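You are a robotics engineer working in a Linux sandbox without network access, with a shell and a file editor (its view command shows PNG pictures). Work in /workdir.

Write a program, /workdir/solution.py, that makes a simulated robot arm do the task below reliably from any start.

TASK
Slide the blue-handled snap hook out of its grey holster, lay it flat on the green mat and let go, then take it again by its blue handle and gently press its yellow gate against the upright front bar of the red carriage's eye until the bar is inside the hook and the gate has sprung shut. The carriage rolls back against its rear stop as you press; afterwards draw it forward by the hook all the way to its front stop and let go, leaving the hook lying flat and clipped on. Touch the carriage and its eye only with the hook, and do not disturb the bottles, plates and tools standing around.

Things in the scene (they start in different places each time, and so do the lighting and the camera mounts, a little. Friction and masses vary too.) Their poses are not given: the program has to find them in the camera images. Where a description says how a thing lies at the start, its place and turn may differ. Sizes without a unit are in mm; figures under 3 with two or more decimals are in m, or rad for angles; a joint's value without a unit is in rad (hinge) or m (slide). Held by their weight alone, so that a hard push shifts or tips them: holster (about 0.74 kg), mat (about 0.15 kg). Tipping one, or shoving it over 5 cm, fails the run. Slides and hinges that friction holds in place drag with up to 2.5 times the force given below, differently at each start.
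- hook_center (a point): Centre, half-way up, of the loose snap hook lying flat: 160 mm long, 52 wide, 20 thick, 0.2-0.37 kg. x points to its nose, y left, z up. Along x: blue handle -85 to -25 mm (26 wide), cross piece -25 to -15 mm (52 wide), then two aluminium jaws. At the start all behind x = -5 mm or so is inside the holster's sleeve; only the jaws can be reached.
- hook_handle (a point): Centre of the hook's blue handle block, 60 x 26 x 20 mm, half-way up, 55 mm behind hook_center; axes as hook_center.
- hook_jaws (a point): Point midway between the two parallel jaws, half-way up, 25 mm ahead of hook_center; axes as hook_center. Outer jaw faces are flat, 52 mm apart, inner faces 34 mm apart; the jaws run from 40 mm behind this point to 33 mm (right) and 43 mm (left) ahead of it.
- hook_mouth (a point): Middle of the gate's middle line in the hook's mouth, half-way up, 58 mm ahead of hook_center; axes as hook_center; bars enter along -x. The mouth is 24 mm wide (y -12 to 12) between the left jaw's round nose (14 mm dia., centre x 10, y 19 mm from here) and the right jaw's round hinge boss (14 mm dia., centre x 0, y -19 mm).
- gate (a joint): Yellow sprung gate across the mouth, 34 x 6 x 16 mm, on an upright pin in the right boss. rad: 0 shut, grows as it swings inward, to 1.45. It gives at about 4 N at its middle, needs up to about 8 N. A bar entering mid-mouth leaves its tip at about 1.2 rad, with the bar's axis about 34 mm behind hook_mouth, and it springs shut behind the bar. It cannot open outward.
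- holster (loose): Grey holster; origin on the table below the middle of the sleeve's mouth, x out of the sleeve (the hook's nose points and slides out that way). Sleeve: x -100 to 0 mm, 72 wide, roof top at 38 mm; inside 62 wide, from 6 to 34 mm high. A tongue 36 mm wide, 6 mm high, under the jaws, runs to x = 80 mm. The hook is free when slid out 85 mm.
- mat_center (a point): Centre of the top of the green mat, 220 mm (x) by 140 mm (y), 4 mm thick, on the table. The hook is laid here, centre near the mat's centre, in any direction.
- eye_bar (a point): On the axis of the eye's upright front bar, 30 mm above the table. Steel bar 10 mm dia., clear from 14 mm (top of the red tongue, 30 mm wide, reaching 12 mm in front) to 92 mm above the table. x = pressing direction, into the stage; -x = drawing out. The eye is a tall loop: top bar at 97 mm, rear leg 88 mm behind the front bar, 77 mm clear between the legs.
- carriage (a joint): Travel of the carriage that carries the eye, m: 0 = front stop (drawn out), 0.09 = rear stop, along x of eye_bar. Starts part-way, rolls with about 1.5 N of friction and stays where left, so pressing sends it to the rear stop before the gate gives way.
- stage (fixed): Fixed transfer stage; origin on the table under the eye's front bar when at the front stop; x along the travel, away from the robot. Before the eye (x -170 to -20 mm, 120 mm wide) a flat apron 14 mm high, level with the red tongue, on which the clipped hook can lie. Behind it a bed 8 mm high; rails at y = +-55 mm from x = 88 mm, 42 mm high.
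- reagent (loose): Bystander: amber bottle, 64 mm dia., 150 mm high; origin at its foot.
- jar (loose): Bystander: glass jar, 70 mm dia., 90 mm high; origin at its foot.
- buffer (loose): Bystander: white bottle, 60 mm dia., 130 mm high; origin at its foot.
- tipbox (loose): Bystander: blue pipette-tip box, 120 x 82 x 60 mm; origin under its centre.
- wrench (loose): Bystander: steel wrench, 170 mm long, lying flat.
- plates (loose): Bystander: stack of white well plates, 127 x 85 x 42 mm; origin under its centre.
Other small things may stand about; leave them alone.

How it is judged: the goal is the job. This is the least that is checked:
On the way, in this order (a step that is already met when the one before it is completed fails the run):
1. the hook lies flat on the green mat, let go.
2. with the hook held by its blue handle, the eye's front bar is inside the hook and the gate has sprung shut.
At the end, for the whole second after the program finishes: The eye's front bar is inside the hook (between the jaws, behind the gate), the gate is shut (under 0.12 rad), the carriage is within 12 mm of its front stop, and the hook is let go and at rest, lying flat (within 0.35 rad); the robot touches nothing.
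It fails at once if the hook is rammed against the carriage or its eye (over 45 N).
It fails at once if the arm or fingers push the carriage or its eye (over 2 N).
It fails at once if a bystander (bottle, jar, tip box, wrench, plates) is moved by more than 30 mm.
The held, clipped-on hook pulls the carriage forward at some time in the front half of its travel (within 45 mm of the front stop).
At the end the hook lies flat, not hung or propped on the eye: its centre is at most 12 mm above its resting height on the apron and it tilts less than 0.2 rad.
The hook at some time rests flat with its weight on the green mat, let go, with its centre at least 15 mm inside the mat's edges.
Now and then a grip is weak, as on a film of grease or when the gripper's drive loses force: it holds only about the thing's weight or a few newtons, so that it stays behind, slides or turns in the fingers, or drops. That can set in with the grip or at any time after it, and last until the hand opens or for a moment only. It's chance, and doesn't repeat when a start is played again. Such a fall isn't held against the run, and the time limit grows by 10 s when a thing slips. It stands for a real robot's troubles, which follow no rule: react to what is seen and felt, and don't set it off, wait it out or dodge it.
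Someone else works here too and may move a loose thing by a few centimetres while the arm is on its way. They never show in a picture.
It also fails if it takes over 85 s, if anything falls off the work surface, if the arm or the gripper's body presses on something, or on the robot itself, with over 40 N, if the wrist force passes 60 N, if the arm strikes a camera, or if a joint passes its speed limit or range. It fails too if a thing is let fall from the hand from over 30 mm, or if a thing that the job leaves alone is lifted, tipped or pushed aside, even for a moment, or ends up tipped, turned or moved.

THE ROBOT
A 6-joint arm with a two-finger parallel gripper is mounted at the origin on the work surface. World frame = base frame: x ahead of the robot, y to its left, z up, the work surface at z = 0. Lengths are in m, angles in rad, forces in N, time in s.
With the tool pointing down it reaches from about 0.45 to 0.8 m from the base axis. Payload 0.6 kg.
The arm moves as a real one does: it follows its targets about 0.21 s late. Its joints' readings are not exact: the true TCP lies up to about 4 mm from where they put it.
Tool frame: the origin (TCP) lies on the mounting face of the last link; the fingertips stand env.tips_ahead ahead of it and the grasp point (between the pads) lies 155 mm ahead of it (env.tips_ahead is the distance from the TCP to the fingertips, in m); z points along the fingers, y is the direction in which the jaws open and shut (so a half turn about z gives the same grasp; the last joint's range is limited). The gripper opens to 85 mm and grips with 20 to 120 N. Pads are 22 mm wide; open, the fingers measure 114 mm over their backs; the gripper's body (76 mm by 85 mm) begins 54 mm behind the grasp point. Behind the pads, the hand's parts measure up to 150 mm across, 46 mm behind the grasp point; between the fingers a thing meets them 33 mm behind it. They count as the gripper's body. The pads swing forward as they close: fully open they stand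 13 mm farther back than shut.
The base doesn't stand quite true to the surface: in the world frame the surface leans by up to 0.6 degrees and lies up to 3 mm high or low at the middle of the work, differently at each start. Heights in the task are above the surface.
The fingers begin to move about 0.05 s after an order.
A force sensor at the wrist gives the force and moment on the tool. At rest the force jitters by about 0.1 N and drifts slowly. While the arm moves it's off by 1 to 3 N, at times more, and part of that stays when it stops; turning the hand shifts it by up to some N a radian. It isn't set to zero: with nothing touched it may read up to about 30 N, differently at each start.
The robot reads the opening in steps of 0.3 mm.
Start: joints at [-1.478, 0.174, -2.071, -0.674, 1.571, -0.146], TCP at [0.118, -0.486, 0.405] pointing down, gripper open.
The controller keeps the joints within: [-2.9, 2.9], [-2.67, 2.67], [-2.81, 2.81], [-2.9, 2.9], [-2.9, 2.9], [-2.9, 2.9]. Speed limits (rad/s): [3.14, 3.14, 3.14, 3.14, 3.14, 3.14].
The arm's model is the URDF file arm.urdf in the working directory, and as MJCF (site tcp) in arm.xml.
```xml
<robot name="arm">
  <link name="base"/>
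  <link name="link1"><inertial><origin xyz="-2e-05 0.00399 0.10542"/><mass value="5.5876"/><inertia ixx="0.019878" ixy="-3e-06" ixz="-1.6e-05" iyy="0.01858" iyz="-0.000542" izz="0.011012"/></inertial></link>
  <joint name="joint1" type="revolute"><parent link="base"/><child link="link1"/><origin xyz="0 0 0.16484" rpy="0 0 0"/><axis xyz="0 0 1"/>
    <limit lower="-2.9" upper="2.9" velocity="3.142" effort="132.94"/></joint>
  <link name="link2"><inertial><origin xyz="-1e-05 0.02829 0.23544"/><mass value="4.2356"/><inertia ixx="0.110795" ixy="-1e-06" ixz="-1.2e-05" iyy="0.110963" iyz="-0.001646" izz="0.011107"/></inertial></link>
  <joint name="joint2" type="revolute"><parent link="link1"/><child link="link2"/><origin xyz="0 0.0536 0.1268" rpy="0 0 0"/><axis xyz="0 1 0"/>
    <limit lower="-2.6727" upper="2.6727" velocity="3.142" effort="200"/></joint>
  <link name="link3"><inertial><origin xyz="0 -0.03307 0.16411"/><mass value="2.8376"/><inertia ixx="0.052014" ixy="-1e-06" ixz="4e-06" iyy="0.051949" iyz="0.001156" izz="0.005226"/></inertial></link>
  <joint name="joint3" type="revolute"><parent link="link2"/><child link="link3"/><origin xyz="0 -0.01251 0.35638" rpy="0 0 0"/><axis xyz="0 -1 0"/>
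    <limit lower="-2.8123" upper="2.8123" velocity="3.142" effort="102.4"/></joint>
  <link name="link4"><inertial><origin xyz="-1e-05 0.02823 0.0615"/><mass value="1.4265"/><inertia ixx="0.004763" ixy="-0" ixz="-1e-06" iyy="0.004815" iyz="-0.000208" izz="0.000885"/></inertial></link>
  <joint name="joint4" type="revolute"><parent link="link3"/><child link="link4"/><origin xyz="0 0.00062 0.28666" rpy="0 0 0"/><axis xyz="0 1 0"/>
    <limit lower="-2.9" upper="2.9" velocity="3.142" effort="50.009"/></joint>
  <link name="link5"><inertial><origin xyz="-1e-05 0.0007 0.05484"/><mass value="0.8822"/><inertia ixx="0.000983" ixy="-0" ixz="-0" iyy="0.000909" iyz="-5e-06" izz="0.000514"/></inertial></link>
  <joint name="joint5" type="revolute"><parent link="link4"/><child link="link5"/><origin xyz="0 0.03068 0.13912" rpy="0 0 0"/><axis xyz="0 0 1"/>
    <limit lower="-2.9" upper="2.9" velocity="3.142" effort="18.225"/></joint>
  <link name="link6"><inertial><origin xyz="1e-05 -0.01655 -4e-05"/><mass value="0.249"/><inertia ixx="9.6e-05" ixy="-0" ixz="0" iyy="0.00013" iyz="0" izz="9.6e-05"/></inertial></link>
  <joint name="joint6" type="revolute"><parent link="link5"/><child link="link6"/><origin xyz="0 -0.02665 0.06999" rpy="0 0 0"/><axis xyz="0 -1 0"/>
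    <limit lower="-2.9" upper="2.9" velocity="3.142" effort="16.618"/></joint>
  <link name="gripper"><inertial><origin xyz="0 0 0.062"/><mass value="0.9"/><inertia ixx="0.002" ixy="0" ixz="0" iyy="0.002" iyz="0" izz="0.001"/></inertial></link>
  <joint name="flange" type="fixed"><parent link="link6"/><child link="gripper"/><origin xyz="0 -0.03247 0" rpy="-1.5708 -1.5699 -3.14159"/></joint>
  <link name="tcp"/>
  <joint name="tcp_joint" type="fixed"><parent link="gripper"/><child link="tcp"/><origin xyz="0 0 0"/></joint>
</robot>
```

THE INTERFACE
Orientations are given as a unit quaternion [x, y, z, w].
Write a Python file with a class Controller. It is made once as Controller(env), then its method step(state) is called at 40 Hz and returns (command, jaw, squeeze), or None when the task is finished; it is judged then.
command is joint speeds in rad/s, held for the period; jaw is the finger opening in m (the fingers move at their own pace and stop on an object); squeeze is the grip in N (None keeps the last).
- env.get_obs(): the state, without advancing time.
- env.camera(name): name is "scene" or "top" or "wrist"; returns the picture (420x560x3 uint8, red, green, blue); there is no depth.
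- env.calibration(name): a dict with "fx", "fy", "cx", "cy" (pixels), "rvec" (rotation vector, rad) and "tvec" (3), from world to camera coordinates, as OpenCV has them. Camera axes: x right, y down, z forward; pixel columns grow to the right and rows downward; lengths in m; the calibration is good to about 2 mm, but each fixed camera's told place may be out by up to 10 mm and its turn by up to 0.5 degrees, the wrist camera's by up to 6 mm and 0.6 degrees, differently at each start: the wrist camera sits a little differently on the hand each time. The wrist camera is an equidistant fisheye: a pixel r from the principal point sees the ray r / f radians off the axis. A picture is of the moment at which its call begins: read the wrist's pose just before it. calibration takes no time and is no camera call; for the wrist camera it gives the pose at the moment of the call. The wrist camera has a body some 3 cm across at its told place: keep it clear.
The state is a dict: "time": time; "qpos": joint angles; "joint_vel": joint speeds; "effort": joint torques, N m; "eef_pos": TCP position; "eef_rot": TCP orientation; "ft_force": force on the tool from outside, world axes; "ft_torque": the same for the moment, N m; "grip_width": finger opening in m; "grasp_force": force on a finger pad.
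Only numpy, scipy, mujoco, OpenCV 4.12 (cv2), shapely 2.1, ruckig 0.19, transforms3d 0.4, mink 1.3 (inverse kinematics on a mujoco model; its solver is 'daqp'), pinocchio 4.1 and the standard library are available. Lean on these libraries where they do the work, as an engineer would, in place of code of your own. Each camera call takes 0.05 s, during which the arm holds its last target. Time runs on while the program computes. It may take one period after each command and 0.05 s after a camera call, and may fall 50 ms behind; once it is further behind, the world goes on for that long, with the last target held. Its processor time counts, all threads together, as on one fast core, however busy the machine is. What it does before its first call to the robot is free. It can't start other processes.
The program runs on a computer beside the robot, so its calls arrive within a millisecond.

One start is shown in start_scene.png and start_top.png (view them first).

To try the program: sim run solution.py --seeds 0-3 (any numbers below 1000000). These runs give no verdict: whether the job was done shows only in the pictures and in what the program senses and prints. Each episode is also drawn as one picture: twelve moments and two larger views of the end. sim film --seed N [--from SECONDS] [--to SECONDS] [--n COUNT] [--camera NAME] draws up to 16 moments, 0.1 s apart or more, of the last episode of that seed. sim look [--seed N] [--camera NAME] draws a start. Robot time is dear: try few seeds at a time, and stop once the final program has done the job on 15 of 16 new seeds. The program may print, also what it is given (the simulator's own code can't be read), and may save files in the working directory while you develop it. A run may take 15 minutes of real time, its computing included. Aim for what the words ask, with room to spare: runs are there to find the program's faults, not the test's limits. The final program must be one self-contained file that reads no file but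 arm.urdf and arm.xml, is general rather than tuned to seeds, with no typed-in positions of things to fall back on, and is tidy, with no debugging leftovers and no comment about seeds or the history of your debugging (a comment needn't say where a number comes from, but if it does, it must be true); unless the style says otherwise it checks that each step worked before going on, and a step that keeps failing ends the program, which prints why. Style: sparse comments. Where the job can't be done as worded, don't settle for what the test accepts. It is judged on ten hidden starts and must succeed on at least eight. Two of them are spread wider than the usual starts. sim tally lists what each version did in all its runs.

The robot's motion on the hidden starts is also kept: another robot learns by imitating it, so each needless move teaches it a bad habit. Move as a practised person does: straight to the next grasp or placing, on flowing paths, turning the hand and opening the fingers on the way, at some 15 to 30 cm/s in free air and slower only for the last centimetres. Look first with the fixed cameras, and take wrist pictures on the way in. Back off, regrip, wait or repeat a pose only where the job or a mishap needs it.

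```bash
cd /workdir; ls -la; cat arm.xml; sim --help; nproc
```

View /workdir/start_scene.png

View /workdir/start_top.png

```text
total 612
drwxr-xr-x  3 agent agent   4096 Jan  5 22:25 .
drwxr-xr-x 23 root  root    4096 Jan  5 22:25 ..
-rw-r--r--  1 agent agent   3056 Jan  1  1970 arm.urdf
-rw-r--r--  1 agent agent   2095 Jan  1  1970 arm.xml
drwxr-xr-x  2 agent agent   4096 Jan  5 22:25 pics
-rw-r--r--  1 agent agent 310983 Jan  1  1970 start_scene.png
-rw-r--r--  1 agent agent 294067 Jan  1  1970 start_top.png
<mujoco model="arm">
  <compiler angle="radian" eulerseq="XYZ"/>
  <worldbody>
    <body name="link1" pos="0 0 0.16484" euler="0 0 0">
      <joint name="joint1" axis="0 0 1" range="-2.9 2.9" armature="1.93"/>
      <inertial pos="-2e-05 0.00399 0.10542" mass="5.5876" fullinertia="0.019878 0.01858 0.011012 -3e-06 -1.6e-05 -0.000542"/>
      <body name="link2" pos="0 0.0536 0.1268" euler="0 0 0">
        <joint name="joint2" axis="0 1 0" range="-2.6727 2.6727" armature="3.21"/>
        <inertial pos="-1e-05 0.02829 0.23544" mass="4.2356" fullinertia="0.110795 0.110963 0.011107 -1e-06 -1.2e-05 -0.001646"/>
        <body name="link3" pos="0 -0.01251 0.35638" euler="0 0 0">
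          <joint name="joint3" axis="0 -1 0" range="-2.8123 2.8123" armature="1.12"/>
          <inertial pos="0 -0.03307 0.16411" mass="2.8376" fullinertia="0.052014 0.051949 0.005226 -1e-06 4e-06 0.001156"/>
          <body name="link4" pos="0 0.00062 0.28666" euler="0 0 0">
            <joint name="joint4" axis="0 1 0" range="-2.9 2.9" armature="0.336"/>
            <inertial pos="-1e-05 0.02823 0.0615" mass="1.4265" fullinertia="0.004763 0.004815 0.000885 -0 -1e-06 -0.000208"/>
            <body name="link5" pos="0 0.03068 0.13912" euler="0 0 0">
              <joint name="joint5" axis="0 0 1" range="-2.9 2.9" armature="0.106"/>
              <inertial pos="-1e-05 0.0007 0.05484" mass="0.8822" fullinertia="0.000983 0.000909 0.000514 -0 -0 -5e-06"/>
              <body name="link6" pos="0 -0.02665 0.06999" euler="0 0 0">
                <joint name="joint6" axis="0 -1 0" range="-2.9 2.9" armature="0.0956"/>
                <inertial pos="1e-05 -0.01655 -4e-05" mass="0.249" fullinertia="9.6e-05 0.00013 9.6e-05 -0 0 0"/>
                <body name="gripper" pos="0 -0.03247 0" euler="-1.5708 -1.5699 -3.14159">
                  <inertial pos="0 0 0.062" mass="0.9" diaginertia="0.002 0.002 0.001"/>
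                  <site name="tcp" pos="0 0 0"/>
                </body>
              </body>
            </body>
          </body>
        </body>
      </body>
    </body>
  </worldbody>
</mujoco>usage: sim [-h] {run,look,film,tally} ...

positional arguments:
  {run,look,film,tally}

options:
  -h, --help            show this help message and exit
4
```

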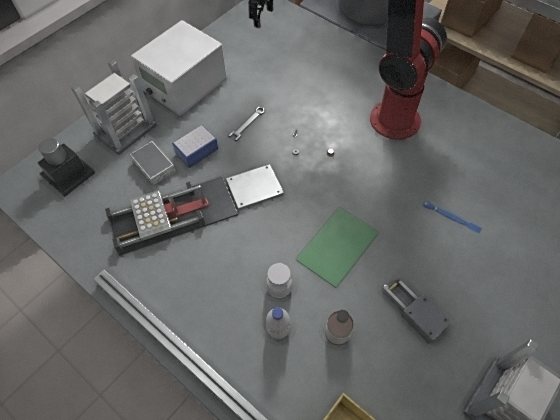

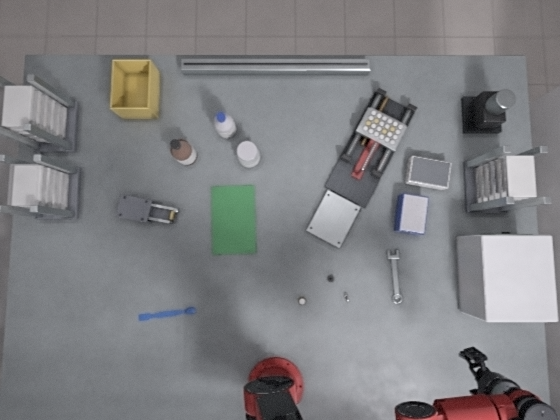

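```bash
cd /workdir; for c in run look film tally; do sim $c --help; done; ls pics; python3 -V; python3 -c "import matplotlib; print('mpl')"; for s in 1 2 3 4 5 6; do sim look --seed $s --camera top; done; sim look --seed 1 --camera wrist
```

```text
usage: sim run [-h] [--seeds SEEDS] [--film] program

positional arguments:
  program

options:
  -h, --help     show this help message and exit
  --seeds SEEDS
  --film
usage: sim look [-h] [--seed SEED] [--camera CAMERA]

options:
  -h, --help       show this help message and exit
  --seed SEED
  --camera CAMERA
usage: sim film [-h] [--seed SEED] [--from START] [--to STOP] [--n N]
                [--camera CAMERA]

options:
  -h, --help       show this help message and exit
  --seed SEED
  --from START
  --to STOP
  --n N
  --camera CAMERA
usage: sim tally [-h] [program]

positional arguments:
  program

options:
  -h, --help  show this help message and exit
Python 3.13.15
picture: /workdir/pics/look_1.png
picture: /workdir/pics/look_2.png
picture: /workdir/pics/look_3.png
picture: /workdir/pics/look_4.png
picture: /workdir/pics/look_5.png
picture: /workdir/pics/look_6.png
picture: /workdir/pics/look_7.png
Traceback (most recent call last):
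  File "<string>", line 1, in <module>
    import matplotlib; print('mpl')
    ^^^^^^^^^^^^^^^^^
ModuleNotFoundError: No module named 'matplotlib'
```

```bash
cd /workdir; python3 -c "
import cv2,numpy as np
I=[cv2.imread(f'pics/look_{i}.png') for i in range(1,8)]
print([i.shape for i in I])
cv2.imwrite('m.png',np.vstack([np.hstack(I[:3]),np.hstack(I[3:6])]))"
```

View /workdir/m.png

View /workdir/pics/look_7.png

```text
[(420, 560, 3), (420, 560, 3), (420, 560, 3), (420, 560, 3), (420, 560, 3), (420, 560, 3), (420, 560, 3)]
```

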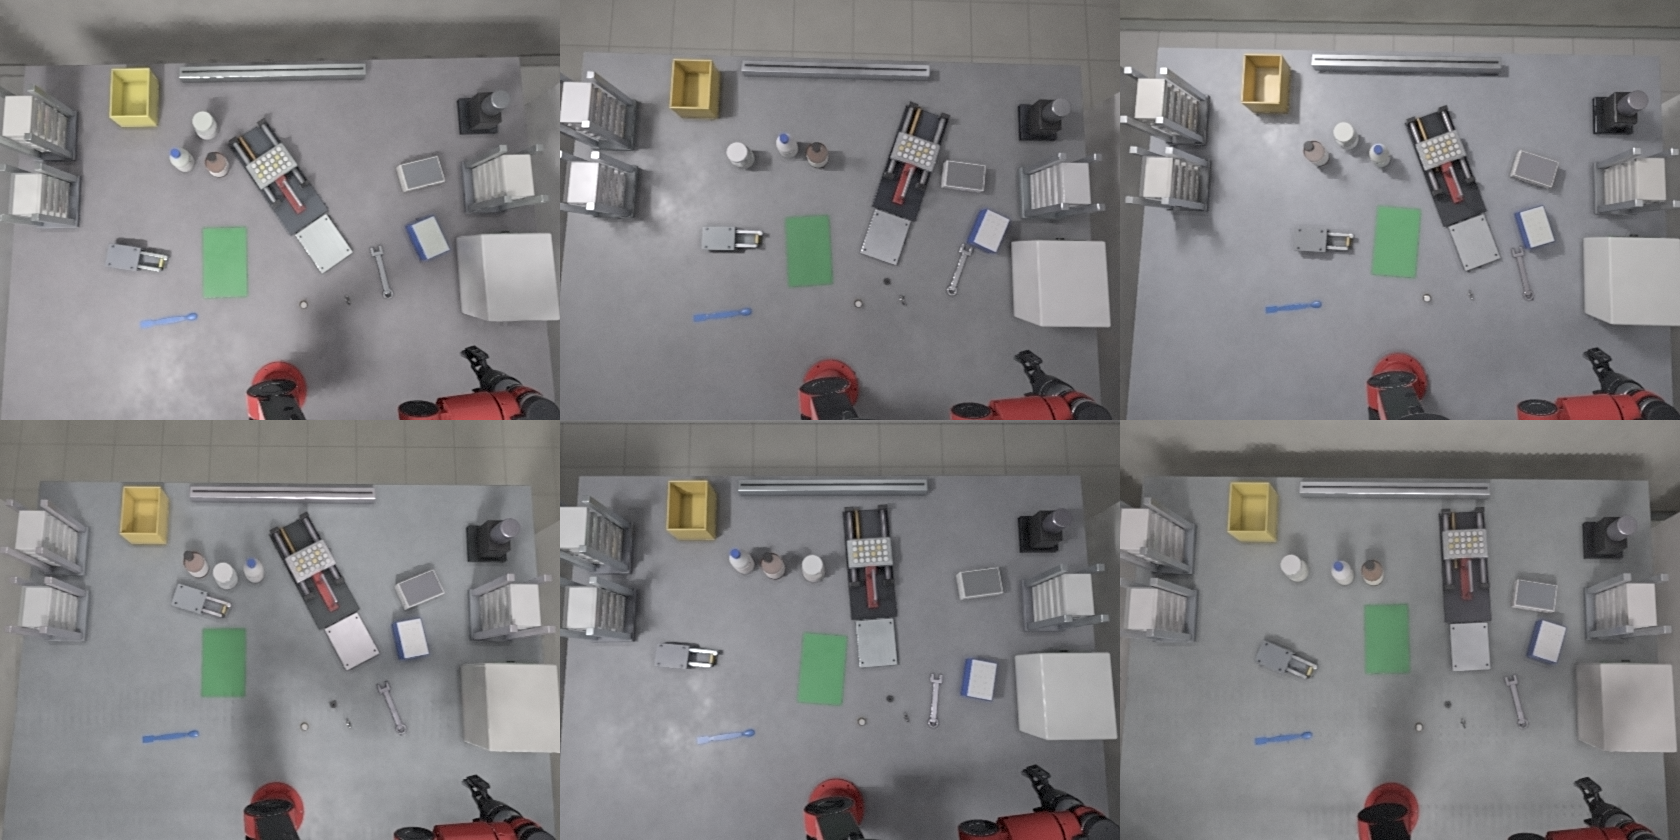

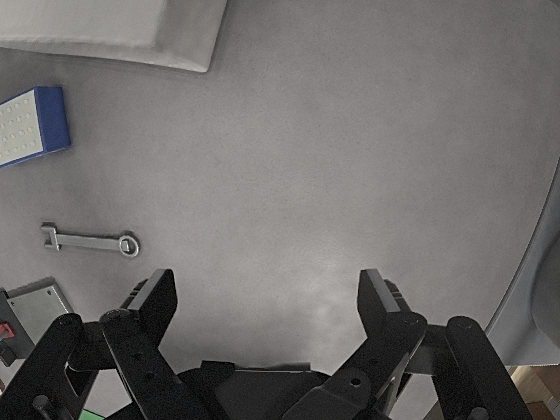

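```bash
cd /workdir; mkdir -p data; cat > probe0.py <<'E'
import numpy as np, cv2, pickle, time, os
from scipy.spatial.transform import Rotation as R
class Controller:
    def __init__(s, env):
        s.env=env
        o=env.get_obs(); print(o, env.tips_ahead, [a for a in dir(env) if a[0]!='_'])
        d={}
        for n in ('top','scene','wrist'):
            c=env.calibration(n); d[n]=(env.camera(n),c); print(n,c)
            Rc=R.from_rotvec(np.ravel(c['rvec'])).as_matrix(); p=-Rc.T@np.ravel(c['tvec']); print('pos',p)
        Rt=R.from_quat(o['eef_rot']).as_matrix()
        print('tool',Rt.round(3)); print('cam in tool',Rt.T@(p-o['eef_pos'])); print((Rt.T@Rc.T).round(4))
        pickle.dump(d,open('data/start_%d.pkl'%(int(d['top'][0].sum())%100000),'wb'))
    def step(s,st): return None
E
sim run probe0.py --seeds 4-4; ls data
```

```text
seed 4: ran (1.45 s)
  peaks (forces smoothed over 0.04 s; joint_speed as a share of its limit): {'wrist_N': 0.04, 'joint_speed': 0.0}
  printed:
    {'time': 0.0, 'qpos': array([-1.47833748,  0.17373694, -2.07088197, -0.66858138,  1.57080447,
           -0.14620249]), 'joint_vel': array([ 0.00021668,  0.00039738, -0.00032786, -0.00066617, -0.001001  ,
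            0.00017968]), 'effort': array([ 1.46204039e-01, -2.43515027e+01,  1.74744890e+01, -4.59931176e+00,
           -2.77938653e-03, -4.15852398e-03]), 'eef_pos': array([ 0.11772883, -0.48561546,  0.40357033]), 'eef_rot': array([ 0.78597677, -0.61825047, -0.00180049, -0.00190415]), 'ft_force': array([-21.36803078,  -1.71370928,  -6.50573946]), 'ft_torque': array([-0.0985202 ,  0.58836792,  0.18881899]), 'grasp_force': 0.0, 'grip_width': 0.085536} 0.1734 ['MotionError', 'calibration', 'camera', 'get_obs', 'tips_ahead']
    top {'fx': 372.74696980517956, 'fy': 372.74696980517956, 'cx': 284.01370476307966, 'cy': 207.37548508138784, 'rvec': array([ 2.16315545, -2.14493901,  0.11238149]), 'tvec': array([-0.01900022,  0.55968722,  1.15181368])}
    pos [ 0.42038241 -0.03118448  1.20937658]
    scene {'fx': 469.40511928167575, 'fy': 469.40511928167575, 'cx': 279.6643572967715, 'cy': 213.32968509451578, 'rvec': array([ 1.2419781 ,  2.51344663, -0.72466722]), 'tvec': array([ 0.32664517, -0.32568958,  1.63688144])}
    pos [1.10942622 0.43756618 1.21237822]
    wrist {'fx': 325.19226210127806, 'fy': 325.19226210127806, 'cx': 282.43775538035425, 'cy': 209.28492675773992, 'rvec': array([-0.3659434 ,  3.05117506,  0.45910201]), 'tvec': array([-0.00391125,  0.43783534,  0.523761  ])}
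    pos [ 0.13115233 -0.55732576  0.3717899 ]
    tool [[ 0.236 -0.972 -0.   ]
     [-0.972 -0.236  0.005]
     [-0.005 -0.001 -1.   ]]
    cam in tool [0.07301831 0.00386811 0.03139931]
    [[ 8.000e-04 -9.573e-01 -2.892e-01]
     [ 1.000e+00  8.000e-04  0.000e+00]
     [ 2.000e-04 -2.892e-01  9.573e-01]]
1 run
start_62255.pkl
```

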